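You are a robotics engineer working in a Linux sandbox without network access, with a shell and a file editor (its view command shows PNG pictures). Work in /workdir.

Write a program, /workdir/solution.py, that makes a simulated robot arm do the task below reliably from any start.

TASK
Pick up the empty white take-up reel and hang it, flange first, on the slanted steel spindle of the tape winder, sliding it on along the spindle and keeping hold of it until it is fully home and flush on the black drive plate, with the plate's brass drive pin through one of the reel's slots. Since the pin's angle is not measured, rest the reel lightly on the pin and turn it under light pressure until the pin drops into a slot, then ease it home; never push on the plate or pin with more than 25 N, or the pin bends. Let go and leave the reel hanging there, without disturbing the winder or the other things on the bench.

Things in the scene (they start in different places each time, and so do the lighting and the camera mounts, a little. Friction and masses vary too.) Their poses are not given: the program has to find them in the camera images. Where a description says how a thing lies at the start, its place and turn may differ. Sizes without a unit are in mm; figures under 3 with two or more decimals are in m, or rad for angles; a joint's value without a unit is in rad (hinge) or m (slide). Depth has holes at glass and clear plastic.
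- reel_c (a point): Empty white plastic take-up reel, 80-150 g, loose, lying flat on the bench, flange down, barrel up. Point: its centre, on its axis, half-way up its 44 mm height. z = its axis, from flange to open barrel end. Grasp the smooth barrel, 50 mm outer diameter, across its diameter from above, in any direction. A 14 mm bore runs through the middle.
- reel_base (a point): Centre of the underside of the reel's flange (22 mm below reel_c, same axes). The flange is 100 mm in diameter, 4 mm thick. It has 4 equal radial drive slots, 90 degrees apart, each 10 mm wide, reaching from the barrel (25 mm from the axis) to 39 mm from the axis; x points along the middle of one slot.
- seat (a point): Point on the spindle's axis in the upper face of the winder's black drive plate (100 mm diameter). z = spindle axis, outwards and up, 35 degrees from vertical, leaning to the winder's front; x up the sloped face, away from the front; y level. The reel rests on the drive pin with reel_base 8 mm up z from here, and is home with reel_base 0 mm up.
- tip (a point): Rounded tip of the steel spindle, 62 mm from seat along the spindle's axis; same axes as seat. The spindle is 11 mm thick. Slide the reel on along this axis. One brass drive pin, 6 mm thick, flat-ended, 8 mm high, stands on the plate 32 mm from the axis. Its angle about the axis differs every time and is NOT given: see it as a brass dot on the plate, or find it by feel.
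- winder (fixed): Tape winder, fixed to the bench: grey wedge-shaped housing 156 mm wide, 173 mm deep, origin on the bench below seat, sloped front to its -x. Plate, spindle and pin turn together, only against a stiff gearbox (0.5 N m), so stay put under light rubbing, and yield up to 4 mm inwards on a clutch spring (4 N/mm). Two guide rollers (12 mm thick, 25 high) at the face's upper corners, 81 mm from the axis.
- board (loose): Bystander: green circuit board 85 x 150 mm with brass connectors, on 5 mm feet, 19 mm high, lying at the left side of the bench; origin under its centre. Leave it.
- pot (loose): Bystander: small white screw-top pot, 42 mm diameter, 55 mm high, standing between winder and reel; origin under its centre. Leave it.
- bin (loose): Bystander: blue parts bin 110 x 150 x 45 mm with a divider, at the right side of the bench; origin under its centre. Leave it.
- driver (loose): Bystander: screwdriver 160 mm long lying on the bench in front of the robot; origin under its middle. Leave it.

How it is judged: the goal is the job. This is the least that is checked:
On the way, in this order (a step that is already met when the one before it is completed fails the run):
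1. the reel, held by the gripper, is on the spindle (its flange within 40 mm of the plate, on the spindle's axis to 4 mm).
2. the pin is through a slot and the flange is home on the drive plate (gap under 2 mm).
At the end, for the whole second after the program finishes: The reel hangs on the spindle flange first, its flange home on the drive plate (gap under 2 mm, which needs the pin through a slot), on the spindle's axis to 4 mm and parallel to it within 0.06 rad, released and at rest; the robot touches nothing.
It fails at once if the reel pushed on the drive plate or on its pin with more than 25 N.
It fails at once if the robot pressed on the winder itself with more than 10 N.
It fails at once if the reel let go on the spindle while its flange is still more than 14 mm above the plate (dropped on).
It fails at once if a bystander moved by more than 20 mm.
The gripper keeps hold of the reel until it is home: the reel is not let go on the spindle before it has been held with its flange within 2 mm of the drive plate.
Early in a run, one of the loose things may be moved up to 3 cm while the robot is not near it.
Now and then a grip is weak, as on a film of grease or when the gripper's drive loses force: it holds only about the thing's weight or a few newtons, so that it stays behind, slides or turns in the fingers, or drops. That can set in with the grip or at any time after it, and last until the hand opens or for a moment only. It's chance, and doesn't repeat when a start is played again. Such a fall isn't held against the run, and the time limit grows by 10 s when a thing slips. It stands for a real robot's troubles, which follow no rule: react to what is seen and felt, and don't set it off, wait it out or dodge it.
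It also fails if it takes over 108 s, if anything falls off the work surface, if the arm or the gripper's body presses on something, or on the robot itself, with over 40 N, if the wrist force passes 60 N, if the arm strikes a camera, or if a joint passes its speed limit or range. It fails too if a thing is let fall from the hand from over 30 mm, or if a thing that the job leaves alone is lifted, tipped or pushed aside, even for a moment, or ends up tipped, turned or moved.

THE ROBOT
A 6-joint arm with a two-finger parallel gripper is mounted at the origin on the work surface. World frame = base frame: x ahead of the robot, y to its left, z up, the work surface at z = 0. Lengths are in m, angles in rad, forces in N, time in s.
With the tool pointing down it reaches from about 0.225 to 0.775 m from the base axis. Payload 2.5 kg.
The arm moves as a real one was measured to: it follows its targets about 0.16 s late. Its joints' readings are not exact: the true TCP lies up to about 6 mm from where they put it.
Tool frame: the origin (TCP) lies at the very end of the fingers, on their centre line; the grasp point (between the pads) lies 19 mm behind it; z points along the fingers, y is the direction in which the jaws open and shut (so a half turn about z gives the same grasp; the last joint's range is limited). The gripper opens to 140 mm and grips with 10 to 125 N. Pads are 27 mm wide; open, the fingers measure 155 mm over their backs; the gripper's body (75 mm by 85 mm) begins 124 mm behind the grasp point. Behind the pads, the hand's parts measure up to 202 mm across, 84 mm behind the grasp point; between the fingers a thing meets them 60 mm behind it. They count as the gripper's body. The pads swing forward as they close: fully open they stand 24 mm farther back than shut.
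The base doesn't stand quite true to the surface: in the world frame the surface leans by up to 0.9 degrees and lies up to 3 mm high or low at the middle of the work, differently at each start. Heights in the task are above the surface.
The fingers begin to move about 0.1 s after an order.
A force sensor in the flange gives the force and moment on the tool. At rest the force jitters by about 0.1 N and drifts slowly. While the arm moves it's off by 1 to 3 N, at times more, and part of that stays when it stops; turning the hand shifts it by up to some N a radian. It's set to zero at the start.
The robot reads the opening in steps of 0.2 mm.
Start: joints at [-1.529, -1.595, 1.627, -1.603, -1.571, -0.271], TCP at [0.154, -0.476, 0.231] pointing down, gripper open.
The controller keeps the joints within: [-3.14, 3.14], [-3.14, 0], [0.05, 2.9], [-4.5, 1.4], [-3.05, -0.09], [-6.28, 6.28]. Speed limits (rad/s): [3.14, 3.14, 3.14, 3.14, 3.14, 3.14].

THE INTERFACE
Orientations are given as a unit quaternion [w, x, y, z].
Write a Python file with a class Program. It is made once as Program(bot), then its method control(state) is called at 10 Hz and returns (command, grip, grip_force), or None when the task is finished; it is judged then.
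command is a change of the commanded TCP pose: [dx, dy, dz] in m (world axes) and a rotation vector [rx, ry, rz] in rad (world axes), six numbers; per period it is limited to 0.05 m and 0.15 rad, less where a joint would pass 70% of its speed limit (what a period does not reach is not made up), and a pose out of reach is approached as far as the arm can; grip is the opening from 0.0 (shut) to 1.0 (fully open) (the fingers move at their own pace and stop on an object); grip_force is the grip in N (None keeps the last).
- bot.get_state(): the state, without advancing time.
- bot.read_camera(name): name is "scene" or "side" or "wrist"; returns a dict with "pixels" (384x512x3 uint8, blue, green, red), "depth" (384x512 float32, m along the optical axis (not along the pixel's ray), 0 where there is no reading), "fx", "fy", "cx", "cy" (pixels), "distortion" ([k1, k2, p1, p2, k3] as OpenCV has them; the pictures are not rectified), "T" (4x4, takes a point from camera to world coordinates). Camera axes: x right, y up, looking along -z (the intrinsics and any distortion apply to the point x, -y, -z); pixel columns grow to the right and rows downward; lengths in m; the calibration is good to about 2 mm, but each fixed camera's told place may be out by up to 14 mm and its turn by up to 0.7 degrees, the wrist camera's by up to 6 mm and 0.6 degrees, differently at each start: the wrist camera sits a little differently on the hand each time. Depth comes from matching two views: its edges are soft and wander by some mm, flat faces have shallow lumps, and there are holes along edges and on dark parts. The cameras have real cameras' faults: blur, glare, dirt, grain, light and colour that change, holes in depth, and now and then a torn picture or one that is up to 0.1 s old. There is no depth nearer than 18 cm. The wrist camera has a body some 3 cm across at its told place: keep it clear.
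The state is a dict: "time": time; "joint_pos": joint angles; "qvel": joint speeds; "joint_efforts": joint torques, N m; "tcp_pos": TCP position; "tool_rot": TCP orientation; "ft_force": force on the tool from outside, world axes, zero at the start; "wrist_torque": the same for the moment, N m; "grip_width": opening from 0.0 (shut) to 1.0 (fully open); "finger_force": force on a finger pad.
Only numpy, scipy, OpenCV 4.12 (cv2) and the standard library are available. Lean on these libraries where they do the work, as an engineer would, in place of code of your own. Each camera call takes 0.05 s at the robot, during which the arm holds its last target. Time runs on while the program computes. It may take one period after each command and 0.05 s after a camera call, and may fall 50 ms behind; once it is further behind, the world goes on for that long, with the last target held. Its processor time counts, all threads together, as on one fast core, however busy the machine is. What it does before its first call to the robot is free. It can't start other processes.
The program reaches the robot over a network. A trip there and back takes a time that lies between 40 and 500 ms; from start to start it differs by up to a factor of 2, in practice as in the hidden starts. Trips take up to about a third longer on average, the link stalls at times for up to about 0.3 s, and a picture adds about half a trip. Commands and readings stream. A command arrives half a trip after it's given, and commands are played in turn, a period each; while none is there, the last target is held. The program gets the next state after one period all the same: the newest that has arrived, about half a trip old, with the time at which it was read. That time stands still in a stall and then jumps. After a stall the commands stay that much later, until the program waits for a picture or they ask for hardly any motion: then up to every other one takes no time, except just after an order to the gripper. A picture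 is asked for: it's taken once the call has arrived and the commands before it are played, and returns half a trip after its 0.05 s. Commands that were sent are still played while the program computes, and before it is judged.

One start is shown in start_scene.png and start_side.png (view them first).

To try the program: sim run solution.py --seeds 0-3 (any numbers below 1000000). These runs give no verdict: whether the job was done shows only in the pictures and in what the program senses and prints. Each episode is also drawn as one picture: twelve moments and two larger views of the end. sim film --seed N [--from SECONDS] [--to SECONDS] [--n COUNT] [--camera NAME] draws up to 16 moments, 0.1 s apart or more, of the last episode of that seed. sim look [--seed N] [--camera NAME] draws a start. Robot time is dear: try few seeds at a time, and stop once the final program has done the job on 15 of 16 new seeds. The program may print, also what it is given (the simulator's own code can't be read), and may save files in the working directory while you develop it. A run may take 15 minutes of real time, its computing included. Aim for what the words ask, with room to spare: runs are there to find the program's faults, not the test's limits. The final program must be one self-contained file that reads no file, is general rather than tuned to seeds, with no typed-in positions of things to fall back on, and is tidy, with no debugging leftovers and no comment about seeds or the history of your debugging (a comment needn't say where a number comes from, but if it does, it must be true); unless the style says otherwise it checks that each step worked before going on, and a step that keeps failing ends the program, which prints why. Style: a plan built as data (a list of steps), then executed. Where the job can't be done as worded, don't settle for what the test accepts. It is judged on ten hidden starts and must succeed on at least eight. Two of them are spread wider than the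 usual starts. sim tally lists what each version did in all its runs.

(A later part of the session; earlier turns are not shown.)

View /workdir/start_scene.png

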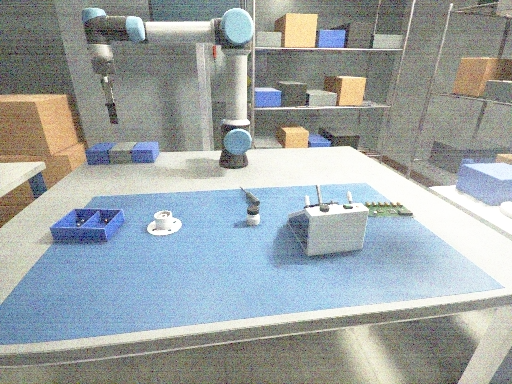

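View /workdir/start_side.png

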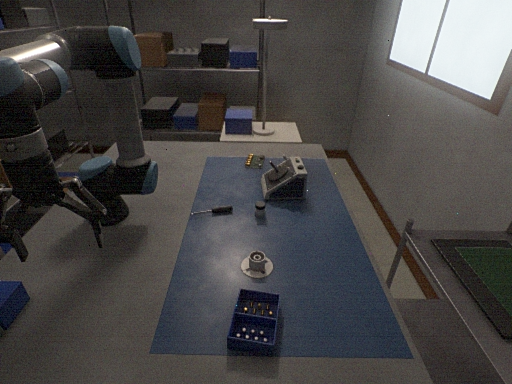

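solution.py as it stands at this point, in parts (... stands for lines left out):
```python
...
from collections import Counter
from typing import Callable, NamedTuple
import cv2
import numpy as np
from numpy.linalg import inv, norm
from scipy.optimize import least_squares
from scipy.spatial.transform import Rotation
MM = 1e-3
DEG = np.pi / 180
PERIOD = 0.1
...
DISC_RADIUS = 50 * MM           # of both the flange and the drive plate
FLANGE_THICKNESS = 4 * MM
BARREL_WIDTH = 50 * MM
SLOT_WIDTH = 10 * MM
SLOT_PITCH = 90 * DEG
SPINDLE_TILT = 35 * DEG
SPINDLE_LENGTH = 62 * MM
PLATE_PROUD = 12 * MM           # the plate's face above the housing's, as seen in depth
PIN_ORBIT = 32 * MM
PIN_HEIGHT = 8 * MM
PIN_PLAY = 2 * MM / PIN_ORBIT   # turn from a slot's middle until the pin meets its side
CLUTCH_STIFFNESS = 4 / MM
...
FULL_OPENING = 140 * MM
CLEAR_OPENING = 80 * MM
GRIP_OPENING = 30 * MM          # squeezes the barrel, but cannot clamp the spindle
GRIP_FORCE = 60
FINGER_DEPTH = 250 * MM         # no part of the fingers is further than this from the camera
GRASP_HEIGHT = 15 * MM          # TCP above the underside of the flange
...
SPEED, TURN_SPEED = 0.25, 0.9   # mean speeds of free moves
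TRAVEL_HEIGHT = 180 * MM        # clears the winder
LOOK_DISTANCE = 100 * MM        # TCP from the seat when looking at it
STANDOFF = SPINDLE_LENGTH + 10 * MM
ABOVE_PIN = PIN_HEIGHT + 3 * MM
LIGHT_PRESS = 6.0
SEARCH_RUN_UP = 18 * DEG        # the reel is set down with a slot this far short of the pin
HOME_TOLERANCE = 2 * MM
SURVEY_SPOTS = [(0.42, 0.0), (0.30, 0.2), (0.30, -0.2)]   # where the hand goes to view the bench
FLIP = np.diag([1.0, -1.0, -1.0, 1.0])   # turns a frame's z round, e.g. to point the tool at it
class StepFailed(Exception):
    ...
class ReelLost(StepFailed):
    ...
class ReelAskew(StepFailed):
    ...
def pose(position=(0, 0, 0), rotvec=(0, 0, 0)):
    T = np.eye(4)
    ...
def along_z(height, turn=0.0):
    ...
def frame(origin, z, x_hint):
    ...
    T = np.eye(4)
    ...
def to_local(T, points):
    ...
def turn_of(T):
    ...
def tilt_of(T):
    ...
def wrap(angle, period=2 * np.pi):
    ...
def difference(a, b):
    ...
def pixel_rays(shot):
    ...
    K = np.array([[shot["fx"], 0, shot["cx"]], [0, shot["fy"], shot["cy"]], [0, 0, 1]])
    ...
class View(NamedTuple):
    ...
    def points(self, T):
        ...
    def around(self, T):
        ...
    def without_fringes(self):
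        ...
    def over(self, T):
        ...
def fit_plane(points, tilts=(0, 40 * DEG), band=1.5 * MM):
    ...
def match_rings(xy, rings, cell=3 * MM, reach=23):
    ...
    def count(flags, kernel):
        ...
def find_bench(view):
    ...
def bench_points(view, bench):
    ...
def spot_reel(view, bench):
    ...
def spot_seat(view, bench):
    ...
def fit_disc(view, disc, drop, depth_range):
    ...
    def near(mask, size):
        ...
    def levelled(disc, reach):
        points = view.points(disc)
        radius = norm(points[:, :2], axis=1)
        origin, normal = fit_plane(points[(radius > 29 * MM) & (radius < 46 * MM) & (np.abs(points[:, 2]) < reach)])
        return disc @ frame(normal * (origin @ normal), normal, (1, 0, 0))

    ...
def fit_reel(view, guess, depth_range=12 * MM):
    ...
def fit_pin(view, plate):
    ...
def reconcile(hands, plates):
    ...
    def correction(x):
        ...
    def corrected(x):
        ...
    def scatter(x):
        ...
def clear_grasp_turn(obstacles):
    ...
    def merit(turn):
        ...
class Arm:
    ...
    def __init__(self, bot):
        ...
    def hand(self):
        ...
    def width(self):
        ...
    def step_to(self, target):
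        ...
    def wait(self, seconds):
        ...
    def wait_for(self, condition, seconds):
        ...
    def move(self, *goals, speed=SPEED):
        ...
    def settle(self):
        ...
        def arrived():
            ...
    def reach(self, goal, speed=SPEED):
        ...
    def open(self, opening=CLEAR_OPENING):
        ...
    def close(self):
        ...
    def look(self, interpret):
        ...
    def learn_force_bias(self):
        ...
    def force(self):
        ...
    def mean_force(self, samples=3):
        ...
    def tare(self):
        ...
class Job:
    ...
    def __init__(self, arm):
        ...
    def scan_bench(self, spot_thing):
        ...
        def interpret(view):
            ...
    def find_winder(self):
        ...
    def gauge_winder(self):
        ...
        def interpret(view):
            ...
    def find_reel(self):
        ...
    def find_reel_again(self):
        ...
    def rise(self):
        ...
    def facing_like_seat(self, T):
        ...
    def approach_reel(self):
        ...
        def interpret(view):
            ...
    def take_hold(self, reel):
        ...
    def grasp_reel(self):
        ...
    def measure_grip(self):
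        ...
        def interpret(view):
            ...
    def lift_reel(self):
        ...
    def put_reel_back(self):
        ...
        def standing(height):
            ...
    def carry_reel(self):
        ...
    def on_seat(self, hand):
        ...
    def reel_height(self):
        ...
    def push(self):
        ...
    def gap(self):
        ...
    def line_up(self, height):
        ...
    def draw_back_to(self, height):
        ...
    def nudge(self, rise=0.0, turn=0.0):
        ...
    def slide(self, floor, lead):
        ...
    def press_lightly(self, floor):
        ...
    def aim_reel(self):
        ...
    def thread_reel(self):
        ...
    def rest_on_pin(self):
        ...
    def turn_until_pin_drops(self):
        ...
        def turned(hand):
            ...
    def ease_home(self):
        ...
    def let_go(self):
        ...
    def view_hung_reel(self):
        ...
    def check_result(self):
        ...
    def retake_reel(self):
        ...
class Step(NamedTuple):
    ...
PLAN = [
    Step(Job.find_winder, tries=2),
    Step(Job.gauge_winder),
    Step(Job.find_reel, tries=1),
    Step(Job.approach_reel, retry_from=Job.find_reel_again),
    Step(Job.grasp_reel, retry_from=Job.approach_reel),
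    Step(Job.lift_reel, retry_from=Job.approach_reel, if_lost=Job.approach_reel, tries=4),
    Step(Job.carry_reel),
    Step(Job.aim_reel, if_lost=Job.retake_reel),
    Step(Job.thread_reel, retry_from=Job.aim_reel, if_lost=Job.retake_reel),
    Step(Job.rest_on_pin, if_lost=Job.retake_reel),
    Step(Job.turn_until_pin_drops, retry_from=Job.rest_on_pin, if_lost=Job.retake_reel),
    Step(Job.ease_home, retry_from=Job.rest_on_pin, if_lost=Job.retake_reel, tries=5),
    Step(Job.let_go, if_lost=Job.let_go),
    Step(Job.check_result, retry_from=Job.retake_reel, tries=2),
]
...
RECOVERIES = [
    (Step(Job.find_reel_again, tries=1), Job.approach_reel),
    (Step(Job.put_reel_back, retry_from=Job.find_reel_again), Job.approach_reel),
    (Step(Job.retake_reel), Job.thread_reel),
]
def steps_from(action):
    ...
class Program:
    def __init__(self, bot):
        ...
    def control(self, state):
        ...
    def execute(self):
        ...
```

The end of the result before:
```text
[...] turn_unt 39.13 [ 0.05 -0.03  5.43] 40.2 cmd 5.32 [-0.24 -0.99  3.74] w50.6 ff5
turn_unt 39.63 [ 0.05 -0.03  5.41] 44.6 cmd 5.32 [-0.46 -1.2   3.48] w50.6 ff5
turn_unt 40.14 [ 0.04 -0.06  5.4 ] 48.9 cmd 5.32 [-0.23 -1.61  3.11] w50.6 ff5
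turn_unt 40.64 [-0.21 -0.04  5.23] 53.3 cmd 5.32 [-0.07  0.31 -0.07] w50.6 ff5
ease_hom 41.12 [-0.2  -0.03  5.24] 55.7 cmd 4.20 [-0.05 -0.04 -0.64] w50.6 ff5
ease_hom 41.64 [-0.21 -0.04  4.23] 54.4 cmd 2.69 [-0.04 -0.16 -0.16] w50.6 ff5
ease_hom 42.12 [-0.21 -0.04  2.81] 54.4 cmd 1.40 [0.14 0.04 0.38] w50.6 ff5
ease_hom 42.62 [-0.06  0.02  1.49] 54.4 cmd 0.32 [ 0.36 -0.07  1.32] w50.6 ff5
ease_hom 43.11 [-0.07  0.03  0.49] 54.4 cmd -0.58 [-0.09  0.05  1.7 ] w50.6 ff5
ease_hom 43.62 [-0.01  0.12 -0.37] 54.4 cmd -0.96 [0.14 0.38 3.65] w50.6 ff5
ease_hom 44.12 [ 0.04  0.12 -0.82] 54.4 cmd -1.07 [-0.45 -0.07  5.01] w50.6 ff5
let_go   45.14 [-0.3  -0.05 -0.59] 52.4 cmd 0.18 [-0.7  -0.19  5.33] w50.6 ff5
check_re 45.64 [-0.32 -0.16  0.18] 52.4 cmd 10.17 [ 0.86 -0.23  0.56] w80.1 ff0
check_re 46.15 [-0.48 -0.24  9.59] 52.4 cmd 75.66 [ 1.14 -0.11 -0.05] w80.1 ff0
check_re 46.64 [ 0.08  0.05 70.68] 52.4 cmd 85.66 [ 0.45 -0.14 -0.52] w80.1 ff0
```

```bash
cd /workdir; sed -n '/^# ---.* the robot/,$p' solution.py; awk 'length>110{print FILENAME": "FNR": "length}' solution.py; python3 -m pyflakes solution.py 2>&1 | head
```

```text
# ---------------------------------------------------------------- the robot

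class Arm:
    """Motion, camera and force sensor. Methods that take time are generators of commands."""

    def __init__(self, bot):
        self.bot = bot
        self.state = bot.get_state()
        self.target = self.hand()
        self.opening = FULL_OPENING
        self.holding = False
        self.rays = None
        self.mount = None
        self.mount_fix = np.eye(4)
        self.free_readings = []
        self.turning_bias = np.zeros(3)
        self.fixed_bias = np.zeros(3)

    def hand(self):
        w, x, y, z = self.state["tool_rot"]
        return pose(self.state["tcp_pos"], Rotation.from_quat((x, y, z, w)).as_rotvec())

    def width(self):
        return self.state["grip_width"] * FULL_OPENING

    def step_to(self, target):
        command = np.concatenate(difference(self.target, target))
        self.target = target
        yield command, self.opening / FULL_OPENING, GRIP_FORCE
        if self.holding and self.width() < 0.8 * BARREL_WIDTH:
            self.holding = False
            raise ReelLost("the reel has slipped out of the fingers")

    def wait(self, seconds):
        for _ in range(round(seconds / PERIOD)):
            yield from self.step_to(self.target)

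    def wait_for(self, condition, seconds):
        for _ in range(round(seconds / PERIOD)):
            if condition():
                return True
            yield from self.step_to(self.target)
        return False

    def move(self, *goals, speed=SPEED):
        """Go to each goal in turn along a straight line, easing in and out."""
        for goal in goals:
            start = self.target
            shift, turn = difference(start, goal)
            seconds = max(norm(shift) / speed, norm(turn) / TURN_SPEED, 3 * np.sqrt(norm(shift)), 0.3)
            for phase in np.linspace(0, np.pi, int(np.ceil(seconds / PERIOD)) + 1)[1:]:
                share = (1 - np.cos(phase)) / 2
                between = pose(rotvec=turn * share) @ start
                between[:3, 3] = start[:3, 3] + shift * share
                yield from self.step_to(between)

    def settle(self):
        """Wait for the hand to reach its target; if it does not, take where it is as the target."""
        def arrived():
            shift, turn = difference(self.hand(), self.target)
            return norm(shift) < 1 * MM and norm(turn) < 0.3 * DEG

        if (yield from self.wait_for(arrived, 2)):
            return True
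        self.target = self.hand()
        return False

    def reach(self, goal, speed=SPEED):
        """Move to a goal and make sure of being there."""
        for _ in range(2):
            yield from self.move(goal, speed=speed)
            if (yield from self.settle()):
                return
        raise StepFailed("the arm did not get to where it was sent")

    def open(self, opening=CLEAR_OPENING):
        self.holding = False
        self.opening = opening
        if not (yield from self.wait_for(lambda: self.width() > opening - 8 * MM, 4)):
            raise StepFailed("the fingers did not open")

    def close(self):
        self.opening = GRIP_OPENING
        firm = yield from self.wait_for(lambda: self.state["finger_force"] > 0.7 * GRIP_FORCE, 3)
        if not firm or abs(self.width() - BARREL_WIDTH) > 7 * MM:
            raise StepFailed("the fingers have no firm grip on the barrel")
        self.holding = True

    def look(self, interpret):
        """Take a picture at rest and return interpret(view); a bad picture is taken again."""
        yield from self.wait(0.4)
        for retakes_left in (2, 1, 0):
            shot = self.bot.read_camera("wrist")
            self.state = self.bot.get_state()
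            yield from self.settle()
            if self.mount is None:
                self.rays = pixel_rays(shot)
                self.mount = inv(self.hand()) @ shot["T"]
            hand = shot["T"] @ inv(self.mount)
            view = View(cv2.medianBlur(shot["depth"], 3), self.rays, hand @ self.mount_fix @ self.mount, hand)
            try:
                return interpret(view)
            except StepFailed:
                if not retakes_left:
                    raise
            yield from self.wait(PERIOD)

    def learn_force_bias(self):
        """Note a reading of the free, empty hand: part of the sensor's offset turns with the tool."""
        self.free_readings.append((np.hstack([self.hand()[:3, :3], np.eye(3)]), self.state["ft_force"]))
        rows, forces = (np.concatenate(part) for part in zip(*self.free_readings))
        self.turning_bias, self.fixed_bias = np.split(np.linalg.lstsq(rows, forces, rcond=0.02)[0], 2)

    def force(self):
        return self.state["ft_force"] - self.hand()[:3, :3] @ self.turning_bias - self.fixed_bias

    def mean_force(self, samples=3):
        total = np.zeros(3)
        for _ in range(samples):
            yield from self.wait(PERIOD)
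            total += self.force()
        return total / samples

    def tare(self):
        self.fixed_bias = self.fixed_bias + (yield from self.mean_force())


# ---------------------------------------------------------------- the steps

class Job:
    """The steps of the plan and what they have found out."""

    def __init__(self, arm):
        self.arm = arm
        self.bench = None
        self.overview = None        # the picture of the whole bench
        self.seat = None
        self.pin = None             # angle about the spindle, if it was seen
        self.reel = None            # where the reel was last seen on the bench
        self.held = None            # the reel's pose in the tool frame
        self.searches = 0
        self.in_slot = False

    # Finding things

    def scan_bench(self, spot_thing):
        """View the bench from above, from one place after another, until spot_thing succeeds."""
        def interpret(view):
            self.overview, self.bench = view, find_bench(view)
            return spot_thing(view, self.bench)

        for x, y in SURVEY_SPOTS:
            yield from self.arm.move(pose((x, y, 2 * TRAVEL_HEIGHT), (0, -0.2, 0)) @ FLIP)
            try:
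                return (yield from self.arm.look(interpret))
            except StepFailed:
                if (x, y) == SURVEY_SPOTS[-1]:
                    raise

    def find_winder(self):
        self.seat = yield from self.scan_bench(spot_seat)
        self.arm.learn_force_bias()

    def gauge_winder(self):
        """Measure seat and pin with the hand turned three ways, which shows the camera's offset too."""
        def interpret(view):
            view = view.around(self.seat)
            plate = fit_disc(view, self.seat, PLATE_PROUD / 3, 8 * MM)
            return view.hand, plate, fit_pin(view, plate)

        self.arm.mount_fix = np.eye(4)
        sightings = []
        for turn in (-45 * DEG, 0, 45 * DEG):
            yield from self.arm.move(self.seat @ along_z(LOOK_DISTANCE, turn) @ FLIP)
            sightings.append((yield from self.arm.look(interpret)))
            self.arm.learn_force_bias()
        hands, plates, pins = zip(*sightings)
        mount_fix, plates, scatter = reconcile(hands, plates)
        if scatter > 0.9 * MM:
            raise StepFailed(f"the sightings of the plate differ by {scatter / MM:.1f} mm")
        self.arm.mount_fix = mount_fix
        mean = plates.mean(0)
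        self.seat = frame(mean[:3, 3], mean[:3, 2], mean[:3, 0])
        pins = np.exp(1j * np.array([pin for pin in pins if pin is not None]))
        agree = len(pins) >= 2 and abs(pins.mean()) > np.cos(3 * DEG)
        self.pin = np.angle(pins.mean()) if agree else None

    def find_reel(self):
        try:
            self.reel = spot_reel(self.overview, self.bench)
        except StepFailed:
            yield from self.find_reel_again()

    def find_reel_again(self):
        yield from self.arm.open()
        yield from self.rise()
        self.reel = yield from self.scan_bench(spot_reel)

    # Fetching the reel

    def rise(self):
        """Draw the hand back along its own axis until it is clear of everything."""
        hand = self.arm.target
        shortfall = TRAVEL_HEIGHT + 25 * MM - hand[2, 3]
        if shortfall > 0:
            yield from self.arm.move(hand @ along_z(shortfall / hand[2, 2]))

    def facing_like_seat(self, T):
        return frame(T[:3, 3], T[:3, 2], self.seat[:3, 0])

    def approach_reel(self):
        """Look at the reel afresh, as it may have been moved, and stop just above its barrel."""
        def interpret(view):
            bench = find_bench(view)
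            reel = self.facing_like_seat(fit_reel(view, spot_reel(view, bench)))
            obstacles = to_local(inv(bench) @ reel, bench_points(view.without_fringes(), bench))
            return reel @ along_z(0, clear_grasp_turn(obstacles))

        yield from self.arm.open()
        yield from self.rise()
        lookout = pose((-30 * MM, 0, TRAVEL_HEIGHT + 20 * MM))   # keeps the fingers out of the way
        yield from self.arm.move(self.facing_like_seat(self.reel) @ lookout @ FLIP)
        self.reel = yield from self.arm.look(interpret)
        self.arm.learn_force_bias()
        yield from self.arm.move(self.reel @ along_z(TRAVEL_HEIGHT) @ FLIP, self.reel @ along_z(70 * MM) @ FLIP)

    def take_hold(self, reel):
        """Put the open fingers round the barrel, turned as the given pose is, and close them."""
        yield from self.arm.reach(reel @ along_z(GRASP_HEIGHT) @ FLIP)
        yield from self.arm.close()
        self.held = FLIP @ along_z(-GRASP_HEIGHT)

    def grasp_reel(self):
        seen = yield from self.arm.look(lambda view: fit_reel(view, self.reel))
        self.reel = frame(seen[:3, 3], seen[:3, 2], self.reel[:3, 0])
        yield from self.take_hold(self.reel)

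    def measure_grip(self):
        """Update the reel's pose in the hand; returns how far it has slid and swung."""
        def interpret(view):
            return inv(view.hand) @ fit_reel(view, view.hand @ self.held, 25 * MM)

        before = self.held
        self.held = yield from self.arm.look(interpret)
        change = inv(before) @ self.held
        return norm(change[:3, 3]), tilt_of(change)

    def lift_reel(self):
        yield from self.arm.move(self.arm.target @ along_z(-20 * MM))
        slid, swung = yield from self.measure_grip()
        if slid > 4 * MM or swung > 4 * DEG:
            raise ReelAskew("the reel slid in the fingers as it was lifted")

    def put_reel_back(self):
        """Stand the reel where it was picked up, so that it can be gripped anew."""
        def standing(height):
            turn = turn_of(FLIP @ self.held)
            return self.reel @ along_z(height, turn) @ inv(self.held)

        if norm((self.arm.target @ self.held - self.reel)[:2, 3]) > DISC_RADIUS:
            yield from self.rise()
            yield from self.arm.move(standing(TRAVEL_HEIGHT), standing(30 * MM))
            yield from self.measure_grip()
        yield from self.arm.reach(standing(2 * MM), speed=0.05)
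        yield from self.arm.open()

    def carry_reel(self):
        yield from self.arm.move(self.reel @ along_z(TRAVEL_HEIGHT + GRASP_HEIGHT) @ FLIP,
                                 self.seat @ along_z(STANDOFF + 35 * MM + GRASP_HEIGHT) @ FLIP)

    # Working on the spindle

    def on_seat(self, hand):
        """The held reel's pose in the seat's frame for a given pose of the hand."""
        return inv(self.seat) @ hand @ self.held

    def reel_height(self):
        return self.on_seat(self.arm.hand())[2, 3]

    def push(self):
        """The force on the reel in the seat's axes."""
        return self.arm.force() @ self.seat[:3, :3]

    def gap(self):
        """The flange's height above the plate, which the push has moved in on its spring."""
        return self.reel_height() + max(self.push()[2], 0) / CLUTCH_STIFFNESS

    def line_up(self, height):
        """Bring the reel onto the spindle's axis, turned for the next search for the pin."""
        turn = turn_of(self.on_seat(self.arm.target))
        if self.pin is not None:
            run_up = SEARCH_RUN_UP if self.searches == 0 else 0
            turn += wrap(self.pin - run_up - turn, SLOT_PITCH)
        yield from self.arm.reach(self.seat @ along_z(height, turn) @ inv(self.held))

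    def draw_back_to(self, height):
        shortfall = height - self.on_seat(self.arm.target)[2, 3]
        if shortfall > 1 * MM:
            yield from self.arm.move(pose(self.seat[:3, 2] * shortfall) @ self.arm.target)

    def nudge(self, rise=0.0, turn=0.0):
        """One period's motion along and about the spindle, giving way to any sideways force."""
        side = self.push()[:2]
        give = np.clip((norm(side) - 3) * 0.015 * MM, 0, 0.15 * MM) * side / (norm(side) + 1e-9)
        reel = pose((*give, rise)) @ self.on_seat(self.arm.target) @ along_z(0, turn)
        yield from self.arm.step_to(self.seat @ reel @ inv(self.held))

    def slide(self, floor, lead):
        """Slide the reel down to a height; returns True if it meets something first.

        The target never runs further than lead ahead of the last reading, so however late the
        readings are, a contact presses the clutch spring in by no more than that.
        """
        contact_force = min(0.7 * lead * CLUTCH_STIFFNESS, 8.0)
        in_contact = 0
        for _ in range(round(25 / PERIOD)):
            height, push = self.reel_height(), self.push()[2]
            in_contact = in_contact + 1 if push > contact_force else 0
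            if in_contact >= 4:
                return True
            if height < floor + lead / 3:
                return False
            goal = max(height + push / CLUTCH_STIFFNESS - lead, floor)
            rise = goal - self.on_seat(self.arm.target)[2, 3]
            yield from self.nudge(np.clip(rise, -lead / 4, lead / 4))
        raise StepFailed("the reel makes no headway along the spindle")

    def press_lightly(self, floor):
        return self.slide(floor, LIGHT_PRESS / CLUTCH_STIFFNESS)

    def aim_reel(self):
        """Measure the reel in the fingers and, once it keeps its place there, hold it just off the tip."""
        for _ in range(3):
            yield from self.draw_back_to(STANDOFF + 15 * MM)
            slid, swung = yield from self.measure_grip()
            grip = FLIP @ self.held
            if tilt_of(grip) > 15 * DEG or grip[2, 3] < -GRASP_HEIGHT - 18 * MM:
                break
            if slid < 1.5 * MM and swung < 1.5 * DEG:
                yield from self.line_up(STANDOFF)
                yield from self.arm.tare()
                return
            yield from self.draw_back_to(STANDOFF + 15 * MM)
            yield from self.line_up(STANDOFF + 15 * MM)
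        raise ReelAskew("the reel slides or swings in the fingers")

    def thread_reel(self):
        yield from self.slide(ABOVE_PIN, 3.5 * MM)
        yield from self.measure_grip()
        reel = self.on_seat(self.arm.hand())
        if reel[2, 3] > SPINDLE_LENGTH / 2 or norm(reel[:2, 3]) > 5 * MM:
            raise StepFailed("the reel did not slide onto the spindle")

    def rest_on_pin(self):
        """Press the flange lightly on the pin; if it meets nothing, the pin is in a slot already."""
        if self.searches:
            yield from self.measure_grip()
        yield from self.draw_back_to(ABOVE_PIN)
        yield from self.line_up(ABOVE_PIN)
        yield from self.arm.tare()
        self.searches += 1
        self.in_slot = not (yield from self.press_lightly(PIN_HEIGHT / 3))
        if self.gap() > ABOVE_PIN + 1 * MM:
            raise StepFailed("the reel stopped short of the pin")

    def turn_until_pin_drops(self):
        """Turn the reel on the pin until the clutch spring's push falls away."""
        if self.in_slot:
            return
        trust_sighting = self.pin is not None and self.searches == 1
        sweep = 2 * SEARCH_RUN_UP if trust_sighting else SLOT_PITCH + 10 * DEG
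        start = turn_of(self.on_seat(self.arm.target))

        def turned(hand):
            return wrap(turn_of(self.on_seat(hand)) - start)

        resting = (yield from self.arm.mean_force()) @ self.seat[:3, 2]
        if resting < LIGHT_PRESS / 2:
            raise StepFailed("the pressure on the pin has faded")
        slack = []      # the turns at which the latest readings without pressure were taken
        for _ in range(round(25 / PERIOD)):
            turn = turned(self.arm.hand())
            slack = slack + [turn] if self.push()[2] < 0.4 * resting else []
            if len(slack) >= 3:
                self.in_slot = True
                to_middle = slack[0] + 0.8 * PIN_PLAY - turned(self.arm.target)
                for _ in range(3):
                    yield from self.nudge(turn=to_middle / 3)
                return
            if turn > sweep:
                break
            # Staying within the pin's play of the last reading keeps the plate from being dragged round.
            limit = (slack[0] if slack else turn) + 1.3 * PIN_PLAY
            yield from self.nudge(turn=np.clip(limit - turned(self.arm.target), 0, 1 * DEG))
        raise StepFailed("the pin did not drop into a slot")

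    def ease_home(self):
        yield from self.press_lightly(-4 * MM)
        yield from self.measure_grip()
        if self.gap() > HOME_TOLERANCE:
            raise StepFailed(f"the flange is still {self.gap() / MM:.1f} mm above the plate")

    def let_go(self):
        yield from self.nudge(np.clip(self.push()[2] - 2, 0, LIGHT_PRESS) / CLUTCH_STIFFNESS)
        yield from self.arm.open()

    def view_hung_reel(self):
        """Draw back along the spindle and return the reel's pose in the seat's frame."""
        turn = turn_of(inv(self.seat) @ self.arm.target)
        yield from self.arm.move(self.seat @ along_z(LOOK_DISTANCE, turn) @ FLIP)
        guess = self.seat @ along_z(20 * MM)
        return inv(self.seat) @ (yield from self.arm.look(lambda view: fit_reel(view, guess, 28 * MM)))

    def check_result(self):
        reel = yield from self.view_hung_reel()
        gap, off_axis, tilt = reel[2, 3], norm(reel[:2, 3]), tilt_of(reel)
        report = f"gap {gap / MM:.1f} mm, {off_axis / MM:.1f} mm off the axis, tilt {tilt / DEG:.1f} deg"
        if gap > HOME_TOLERANCE or off_axis > 3 * MM or tilt > 2.5 * DEG:
            raise StepFailed(f"the reel does not hang flush: {report}")
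        print(f"The reel hangs home: {report}.")

    def retake_reel(self):
        """Grip the reel again where it hangs on the spindle."""
        yield from self.arm.open()
        try:
            reel = yield from self.view_hung_reel()
        except StepFailed as reason:
            raise ReelLost(f"the reel is not on the spindle ({reason})")
        yield from self.take_hold(self.seat @ along_z(reel[2, 3], turn_of(inv(self.seat) @ self.arm.target)))


# ---------------------------------------------------------------- the plan

class Step(NamedTuple):
    action: Callable
    retry_from: Callable = None     # the step to go back to after a failure; by default this one
    if_lost: Callable = Job.find_reel_again
    tries: int = 3


PLAN = [
    Step(Job.find_winder, tries=2),
    Step(Job.gauge_winder),
    Step(Job.find_reel, tries=1),
    Step(Job.approach_reel, retry_from=Job.find_reel_again),
    Step(Job.grasp_reel, retry_from=Job.approach_reel),
    Step(Job.lift_reel, retry_from=Job.approach_reel, if_lost=Job.approach_reel, tries=4),
    Step(Job.carry_reel),
    Step(Job.aim_reel, if_lost=Job.retake_reel),
    Step(Job.thread_reel, retry_from=Job.aim_reel, if_lost=Job.retake_reel),
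    Step(Job.rest_on_pin, if_lost=Job.retake_reel),
    Step(Job.turn_until_pin_drops, retry_from=Job.rest_on_pin, if_lost=Job.retake_reel),
    Step(Job.ease_home, retry_from=Job.rest_on_pin, if_lost=Job.retake_reel, tries=5),
    Step(Job.let_go, if_lost=Job.let_go),
    Step(Job.check_result, retry_from=Job.retake_reel, tries=2),
]

# Steps taken only after a failure, each with the step of the plan that follows it.
RECOVERIES = [
    (Step(Job.find_reel_again, tries=1), Job.approach_reel),
    (Step(Job.put_reel_back, retry_from=Job.find_reel_again), Job.approach_reel),
    (Step(Job.retake_reel), Job.thread_reel),
]


def steps_from(action):
    """The steps that remain to be done, beginning with the given one."""
    for step, follower in RECOVERIES:
        if step.action is action:
            return [step] + steps_from(follower)
    return PLAN[[step.action for step in PLAN].index(action):]


class Program:
    def __init__(self, bot):
        self.arm = Arm(bot)
        self.job = Job(self.arm)
        self.commands = self.execute()

    def control(self, state):
        self.arm.state = state
        return next(self.commands, None)

    def execute(self):
        remaining, failures = list(PLAN), Counter()
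        while remaining:
            step = remaining.pop(0)
            try:
                yield from step.action(self.job)
            except StepFailed as reason:
                name = step.action.__name__
                failures[name] += 1
                print(f"{self.arm.state['time']:.1f} s, {name}: {reason}")
                if failures[name] >= step.tries:
                    print(f"Giving up: {name} failed {failures[name]} time(s).")
                    return
                if isinstance(reason, ReelLost):
                    remaining = steps_from(step.if_lost)
                elif isinstance(reason, ReelAskew):
                    remaining = steps_from(Job.put_reel_back)
                else:
                    remaining = steps_from(step.retry_from or step.action)
solution.py: 258: 116
solution.py: 577: 112
```

```bash
cd /workdir; python3 - <<'E'
s=open('solution.py').read()
def rep(a,b):
    global s
    assert s.count(a)==1,a
    s=s.replace(a,b)
rep('''    def open(self, opening=CLEAR_OPENING):
        self.holding = False
        self.opening = opening
        if not (yield from self.wait_for(lambda: self.width() > opening - 8 * MM, 4)):''','''    def open(self):
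        self.holding = False
        self.opening = CLEAR_OPENING
        if not (yield from self.wait_for(lambda: self.width() > CLEAR_OPENING - 8 * MM, 4)):''')
rep("standing(30 * MM)","standing(25 * MM)")
rep('''        for _ in range(3):
            yield from self.draw_back_to(STANDOFF + 15 * MM)
            slid''','''        clear = STANDOFF + 15 * MM
        yield from self.draw_back_to(clear)
        for _ in range(3):
            slid''')
rep('''            yield from self.draw_back_to(STANDOFF + 15 * MM)
            yield from self.line_up(STANDOFF + 15 * MM)''','''            yield from self.draw_back_to(clear)
            yield from self.line_up(clear)''')
rep("Step(Job.aim_reel, if_lost=","Step(Job.aim_reel, retry_from=Job.put_reel_back, if_lost=")
rep("Step(Job.let_go, if_lost=Job.let_go)","Step(Job.let_go, if_lost=Job.check_result)")
rep("    def let_go(self):\n",'''    def let_go(self):
        """Take most of the pressure off the plate and open the fingers."""
''')
rep('''        origin, normal = fit_plane(points[(radius > 29 * MM) & (radius < 46 * MM) & (np.abs(points[:, 2]) < reach)])
''','''        ring = (radius > 29 * MM) & (radius < 46 * MM) & (np.abs(points[:, 2]) < reach)
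        origin, normal = fit_plane(points[ring])
''')
rep('''FLIP, self.reel @ along_z(70 * MM) @ FLIP)''','''FLIP,
                                 self.reel @ along_z(70 * MM) @ FLIP)''')
rep("        self.mount = None\n        self.mount_fix = np.eye(4)\n","        self.mount = None           # the camera's pose in the tool frame, as told\n        self.mount_fix = np.eye(4)  # the measured correction to it\n")
rep("        self.searches = 0\n","        self.searches = 0           # how often the reel has been set down on the pin\n")
rep("    if_lost: Callable = Job.find_reel_again\n","    if_lost: Callable = Job.find_reel_again     # the step to go to if the reel leaves the fingers\n")
open('solution.py','w').write(s)
E
(cat solution.py dev/hooks.py; cat <<'E'
_m=Job.measure_grip;_n=[0]
def _mg(self):
    r=yield from _m(self);_n[0]+=1
    if _n[0]==2: raise StepFailed('injected')
    return r
Job.measure_grip=_mg
E
) > dev/f_back.py; sim run dev/f_back.py --seeds 9; sim run solution.py --seeds 100-107
```

```text
seed 9: ran (67.41 s, 0.45 s of it while the program computed)
  peaks (forces smoothed over 0.04 s; joint_speed as a share of its limit): {'wrist_N': 6.84, 'joint_speed': 0.44}
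  printed:
    data/run_216460333.pkl
     9.3 gauge_winder seat [ 644.18 -144.38   95.55] yaw 9 pin -23.4 fix [-0.78 -3.94] [-0.26 -0.13]
     17.0 grasp_reel reel [644.79 201.63   2.09] yaw 9 w 48.1 ff 45
     18.4 lift_reel held [  0.22  -0.19 -15.27] [0.02 0.02] -43.0 
    22.5 s, aim_reel: injected
     22.5 aim_reel held [  0.15  -0.22 -15.18] [ 0.24 -0.02] -42.0 
     35.6 grasp_reel reel [644.37 201.99   2.1 ] yaw 9 w 46.2 ff 61
     37.0 lift_reel held [  0.18  -0.5  -15.24] [-0.11  0.  ] 36.5 
     42.5 aim_reel held [  0.04   0.06 -15.05] [0.1  0.05] 36.0 
     53.2 thread_reel at [-0.17 -0.16 10.81] pinoff -18.0 F [-0.14  0.15 -0.  ]
     55.8 rest_on_pin held [  0.05  -0.14 -15.14] [ 0.03 -0.02] 36.0 at [-0.02 -0.13  7.4 ] pinoff -18.0 F [-0.96  0.46  5.  ]
     59.0 turn_until_pin_drops at [-0.21  0.04  7.08] pinoff -0.6 F [0.24 0.07 0.35]
     63.5 ease_home held [ -0.26  -0.24 -15.1 ] [0.24 0.12] 35.5 at [-0.18 -0.41 -0.39] pinoff -1.1 F [-0.53  0.31  5.44]
    The reel hangs home: gap -0.4 mm, 1.3 mm off the axis, tilt 0.3 deg.
seed 9 drawn, picture: /workdir/pics/film_24_9.png
1 run
seed 100: ran (50.21 s, 0.25 s of it while the program computed)
  peaks (forces smoothed over 0.04 s; joint_speed as a share of its limit): {'wrist_N': 7.41, 'joint_speed': 0.44}
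  printed:
    The reel hangs home: gap -0.4 mm, 1.6 mm off the axis, tilt 0.1 deg.
seed 101: ran (52.75 s, 0.34 s of it while the program computed)
  peaks (forces smoothed over 0.04 s; joint_speed as a share of its limit): {'wrist_N': 7.26, 'joint_speed': 0.46}
  printed:
    The reel hangs home: gap -0.4 mm, 1.2 mm off the axis, tilt 0.1 deg.
seed 102: ran (65.57 s, 0.37 s of it while the program computed)
  peaks (forces smoothed over 0.04 s; joint_speed as a share of its limit): {'wrist_N': 6.93, 'joint_speed': 0.43}
  printed:
    19.7 s, lift_reel: the reel slid in the fingers as it was lifted
    The reel hangs home: gap -0.4 mm, 1.1 mm off the axis, tilt 0.1 deg.
seed 103: ran (50.09 s, 0.28 s of it while the program computed)
  peaks (forces smoothed over 0.04 s; joint_speed as a share of its limit): {'wrist_N': 6.49, 'joint_speed': 0.42}
  printed:
    The reel hangs home: gap -0.3 mm, 1.6 mm off the axis, tilt 0.1 deg.
seed 104: ran (48.4 s, 0.27 s of it while the program computed)
  peaks (forces smoothed over 0.04 s; joint_speed as a share of its limit): {'wrist_N': 6.29, 'joint_speed': 0.43}
  printed:
    The reel hangs home: gap -0.3 mm, 1.3 mm off the axis, tilt 0.1 deg.
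seed 105: ran (52.45 s, 0.38 s of it while the program computed)
  peaks (forces smoothed over 0.04 s; joint_speed as a share of its limit): {'wrist_N': 7.43, 'joint_speed': 0.41}
  printed:
    The reel hangs home: gap -0.4 mm, 1.3 mm off the axis, tilt 0.1 deg.
seed 106: ran (58.17 s, 0.42 s of it while the program computed)
  peaks (forces smoothed over 0.04 s; joint_speed as a share of its limit): {'wrist_N': 6.52, 'joint_speed': 0.42}
  printed:
    The reel hangs home: gap -0.4 mm, 1.2 mm off the axis, tilt 0.1 deg.
seed 107: ran (47.58 s, 0.62 s of it while the program computed)
  peaks (forces smoothed over 0.04 s; joint_speed as a share of its limit): {'wrist_N': 6.2, 'joint_speed': 0.43}
  printed:
    The reel hangs home: gap -0.3 mm, 1.3 mm off the axis, tilt 0.1 deg.
seed 100 drawn, picture: /workdir/pics/film_32_100.png
seed 101 drawn, picture: /workdir/pics/film_32_101.png
seed 102 drawn, picture: /workdir/pics/film_32_102.png
seed 103 drawn, picture: /workdir/pics/film_32_103.png
seed 104 drawn, picture: /workdir/pics/film_32_104.png
seed 105 drawn, picture: /workdir/pics/film_32_105.png
seed 106 drawn, picture: /workdir/pics/film_32_106.png
seed 107 drawn, picture: /workdir/pics/film_32_107.png
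8 run
```

```bash
cd /workdir; sim run solution.py --seeds 108-115; sim tally solution.py; python3 - <<'E'
import cv2,glob,numpy as np
ims=[cv2.imread(glob.glob('pics/film_*_%d.png'%s)[0]) for s in range(100,116)]
def lab(x,s): x=x.copy();cv2.putText(x,str(s),(5,20),0,.7,(0,255,255),2);return x
t=[lab(cv2.resize(i[780:1020,200:440],(360,360)),100+k) for k,i in enumerate(ims)]
cv2.imwrite('pics/ends.png',np.vstack([np.hstack(t[r*4:r*4+4]) for r in range(4)]))
t=[lab(cv2.resize(np.vstack([i[95:165,30:270],i[545:615,930:1170]]),None,fx=2,fy=2),100+k) for k,i in enumerate(ims)]
cv2.imwrite('pics/by.png',np.vstack([np.hstack(t[r*4:r*4+4]) for r in range(4)]))
E
```

View /workdir/pics/ends.png

View /workdir/pics/by.png

```text
seed 108: ran (51.18 s, 0.29 s of it while the program computed)
  peaks (forces smoothed over 0.04 s; joint_speed as a share of its limit): {'wrist_N': 6.96, 'joint_speed': 0.41}
  printed:
    The reel hangs home: gap -0.4 mm, 1.0 mm off the axis, tilt 0.1 deg.
seed 109: ran (47.68 s, 0.28 s of it while the program computed)
  peaks (forces smoothed over 0.04 s; joint_speed as a share of its limit): {'wrist_N': 7.48, 'joint_speed': 0.42}
  printed:
    The reel hangs home: gap -0.5 mm, 1.4 mm off the axis, tilt 0.1 deg.
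seed 110: ran (48.49 s, 0.27 s of it while the program computed)
  peaks (forces smoothed over 0.04 s; joint_speed as a share of its limit): {'wrist_N': 8.1, 'joint_speed': 0.47}
  printed:
    The reel hangs home: gap -0.4 mm, 1.1 mm off the axis, tilt 0.3 deg.
seed 111: ran (56.3 s, 0.29 s of it while the program computed)
  peaks (forces smoothed over 0.04 s; joint_speed as a share of its limit): {'wrist_N': 6.95, 'joint_speed': 0.41}
  printed:
    The reel hangs home: gap -0.4 mm, 1.2 mm off the axis, tilt 0.1 deg.
seed 112: ran (50.3 s, 0.28 s of it while the program computed)
  peaks (forces smoothed over 0.04 s; joint_speed as a share of its limit): {'wrist_N': 7.35, 'joint_speed': 0.49}
  printed:
    The reel hangs home: gap -0.4 mm, 1.1 mm off the axis, tilt 0.1 deg.
seed 113: ran (51.23 s, 0.3 s of it while the program computed)
  peaks (forces smoothed over 0.04 s; joint_speed as a share of its limit): {'wrist_N': 6.55, 'joint_speed': 0.41}
  printed:
    The reel hangs home: gap -0.4 mm, 1.4 mm off the axis, tilt 0.1 deg.
seed 114: ran (55.76 s, 0.31 s of it while the program computed)
  peaks (forces smoothed over 0.04 s; joint_speed as a share of its limit): {'wrist_N': 7.05, 'joint_speed': 0.47}
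  printed:
    The reel hangs home: gap -0.4 mm, 1.4 mm off the axis, tilt 0.0 deg.
seed 115: ran (59.89 s, 0.32 s of it while the program computed)
  peaks (forces smoothed over 0.04 s; joint_speed as a share of its limit): {'wrist_N': 7.28, 'joint_speed': 0.47}
  printed:
    The reel hangs home: gap -0.4 mm, 1.3 mm off the axis, tilt 0.1 deg.
seed 108 drawn, picture: /workdir/pics/film_40_108.png
seed 109 drawn, picture: /workdir/pics/film_40_109.png
seed 110 drawn, picture: /workdir/pics/film_40_110.png
seed 111 drawn, picture: /workdir/pics/film_40_111.png
seed 112 drawn, picture: /workdir/pics/film_40_112.png
seed 113 drawn, picture: /workdir/pics/film_40_113.png
seed 114 drawn, picture: /workdir/pics/film_40_114.png
seed 115 drawn, picture: /workdir/pics/film_40_115.png
8 run
versions 1-2: 5 runs
version 3, dev/probe2.py: 2 runs, on seeds 0-1; peak wrist force 7 N, highest fall 0 mm, largest shift of a thing to be left alone 0 mm
version 4, dev/dbg.py: 3 runs, on seeds 0-2; peak wrist force 8 N, highest fall 0 mm, largest shift of a thing to be left alone 0 mm
version 5, dev/dbg.py: 6 runs, on seeds 3-8; peak wrist force 8 N, highest fall 0 mm, largest shift of a thing to be left alone 0 mm
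version 6, dev/f_carry.py: 1 runs, on seeds 3; peak wrist force 7 N, highest fall 96 mm, largest shift of a thing to be left alone 0 mm
version 7, dev/f_spindle.py: 1 runs, on seeds 5; peak wrist force 10 N, highest fall 14 mm, largest shift of a thing to be left alone 0 mm
version 8, dev/f_nopin.py: 1 runs, on seeds 6; peak wrist force 7 N, highest fall 0 mm, largest shift of a thing to be left alone 0 mm
version 9, dev/f_weak.py: 1 runs, on seeds 2; peak wrist force 8 N, highest fall 0 mm, largest shift of a thing to be left alone 0 mm
version 10, dev/f_carry.py: 1 runs, on seeds 5; peak wrist force 6 N, highest fall 53 mm, largest shift of a thing to be left alone 0 mm
version 11, dev/f_weak.py: 1 runs, on seeds 2; peak wrist force 8 N, highest fall 0 mm, largest shift of a thing to be left alone 0 mm
version 12, dev/f_weak.py: 1 runs, on seeds 2; peak wrist force 8 N, highest fall 0 mm, largest shift of a thing to be left alone 0 mm
version 13, dev/f_back.py: 1 runs, on seeds 9; peak wrist force 7 N, highest fall 0 mm, largest shift of a thing to be left alone 0 mm
version 14, solution.py as it stands: 16 runs, on seeds 100-115; peak wrist force 8 N, highest fall 0 mm, largest shift of a thing to be left alone 0 mm
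```

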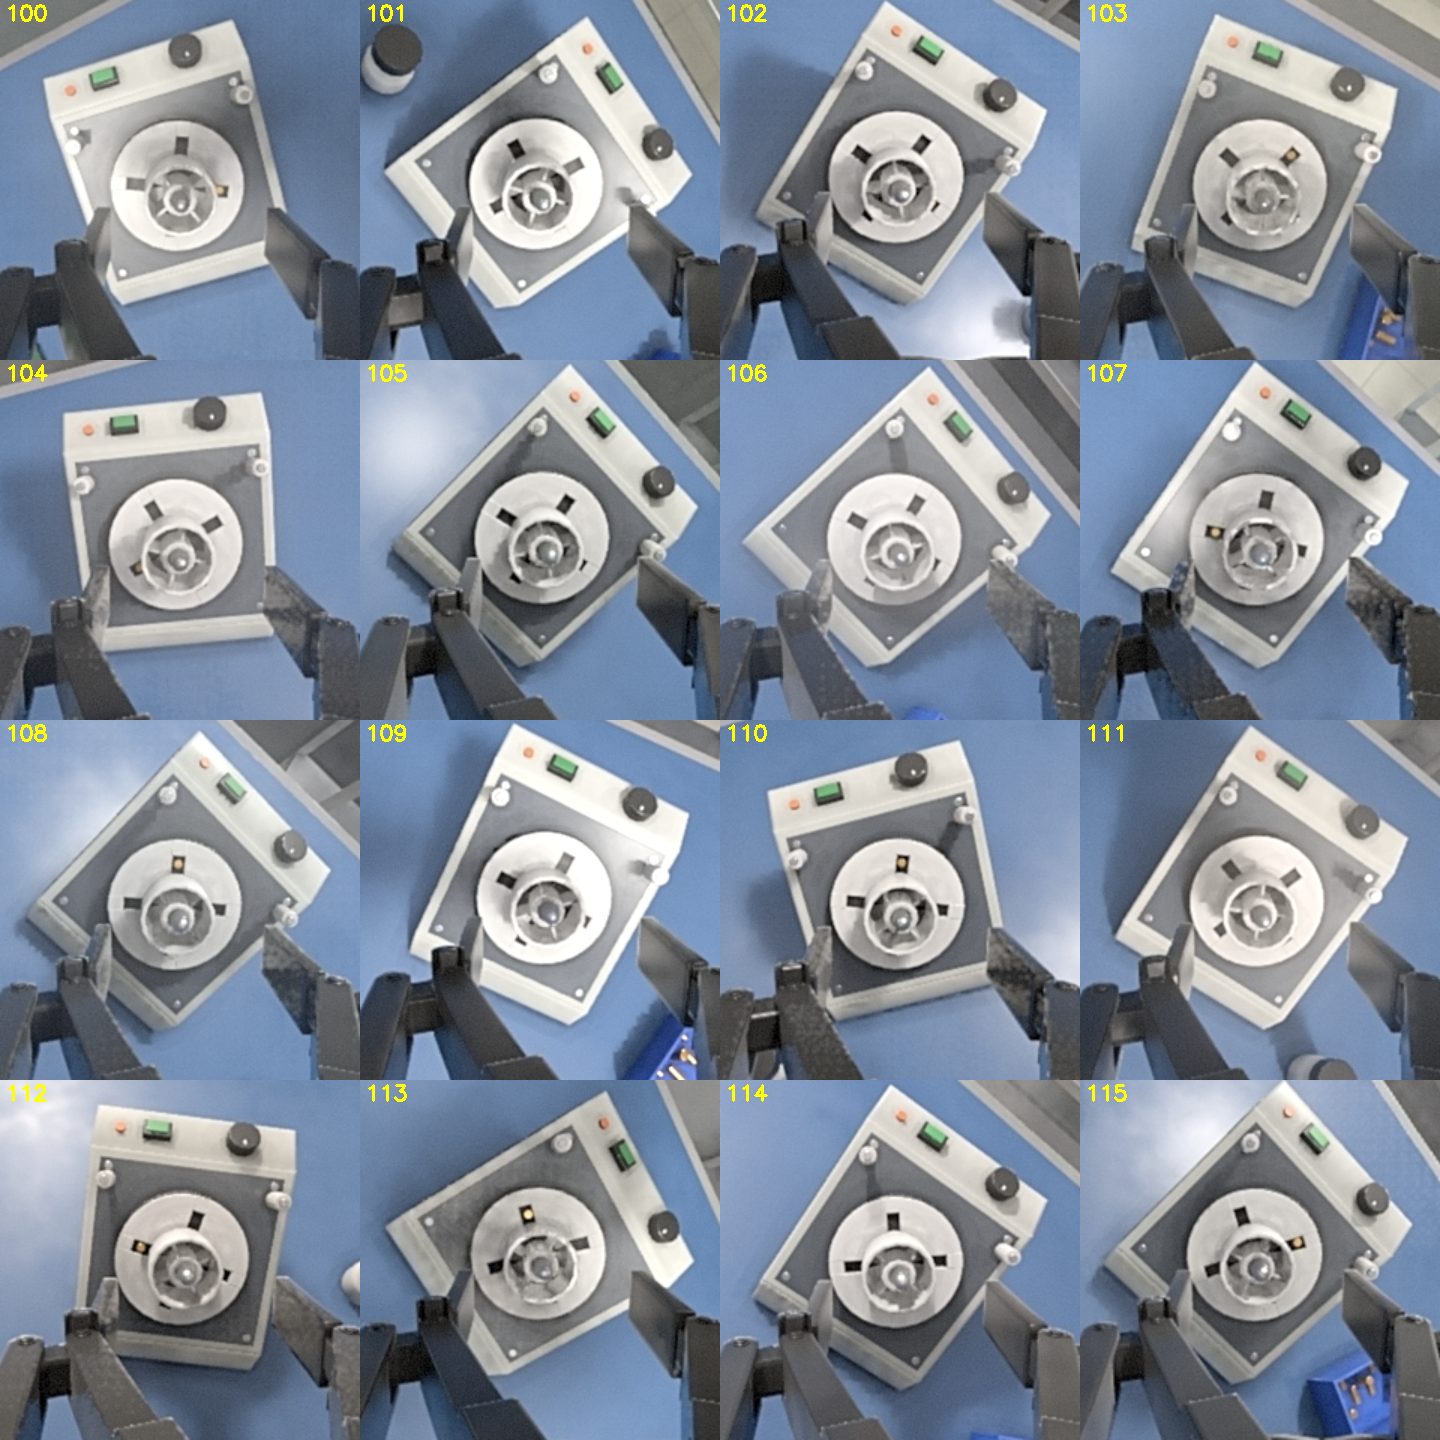

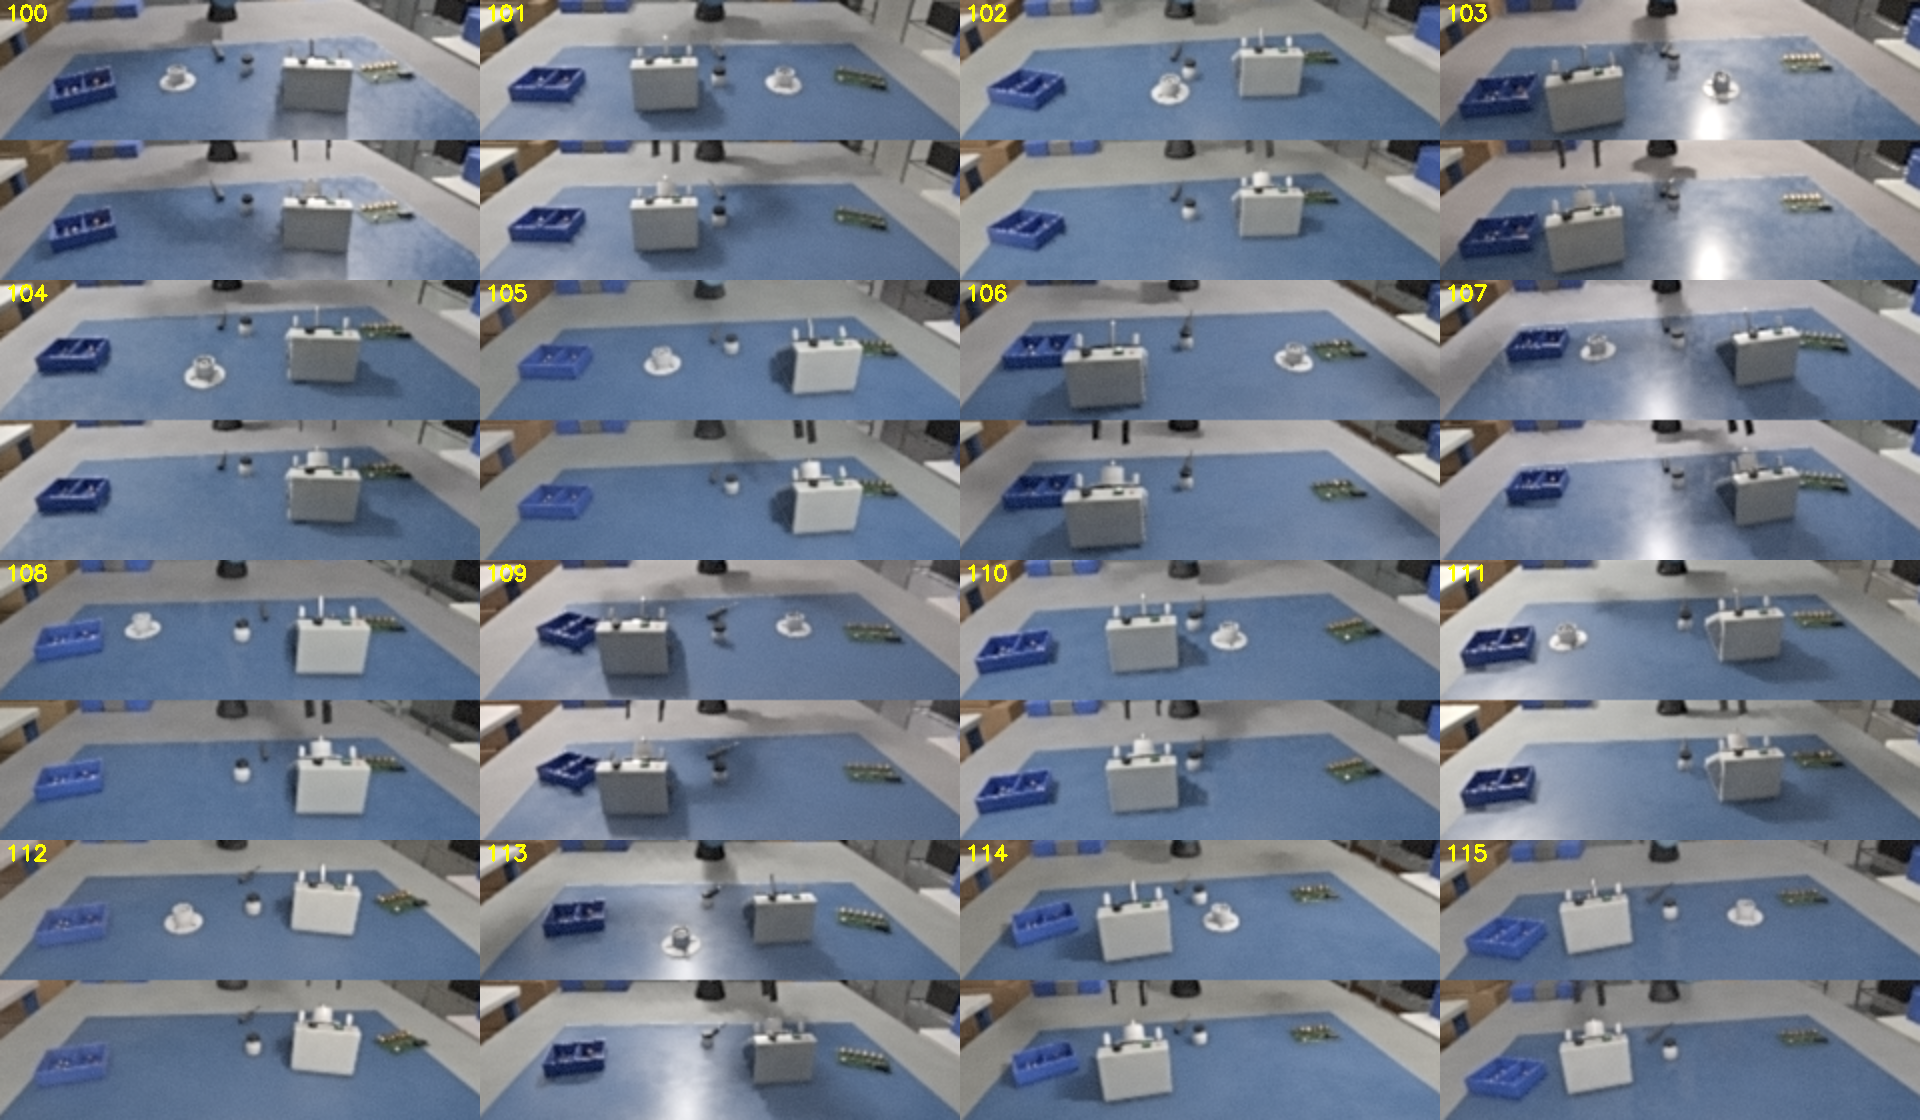

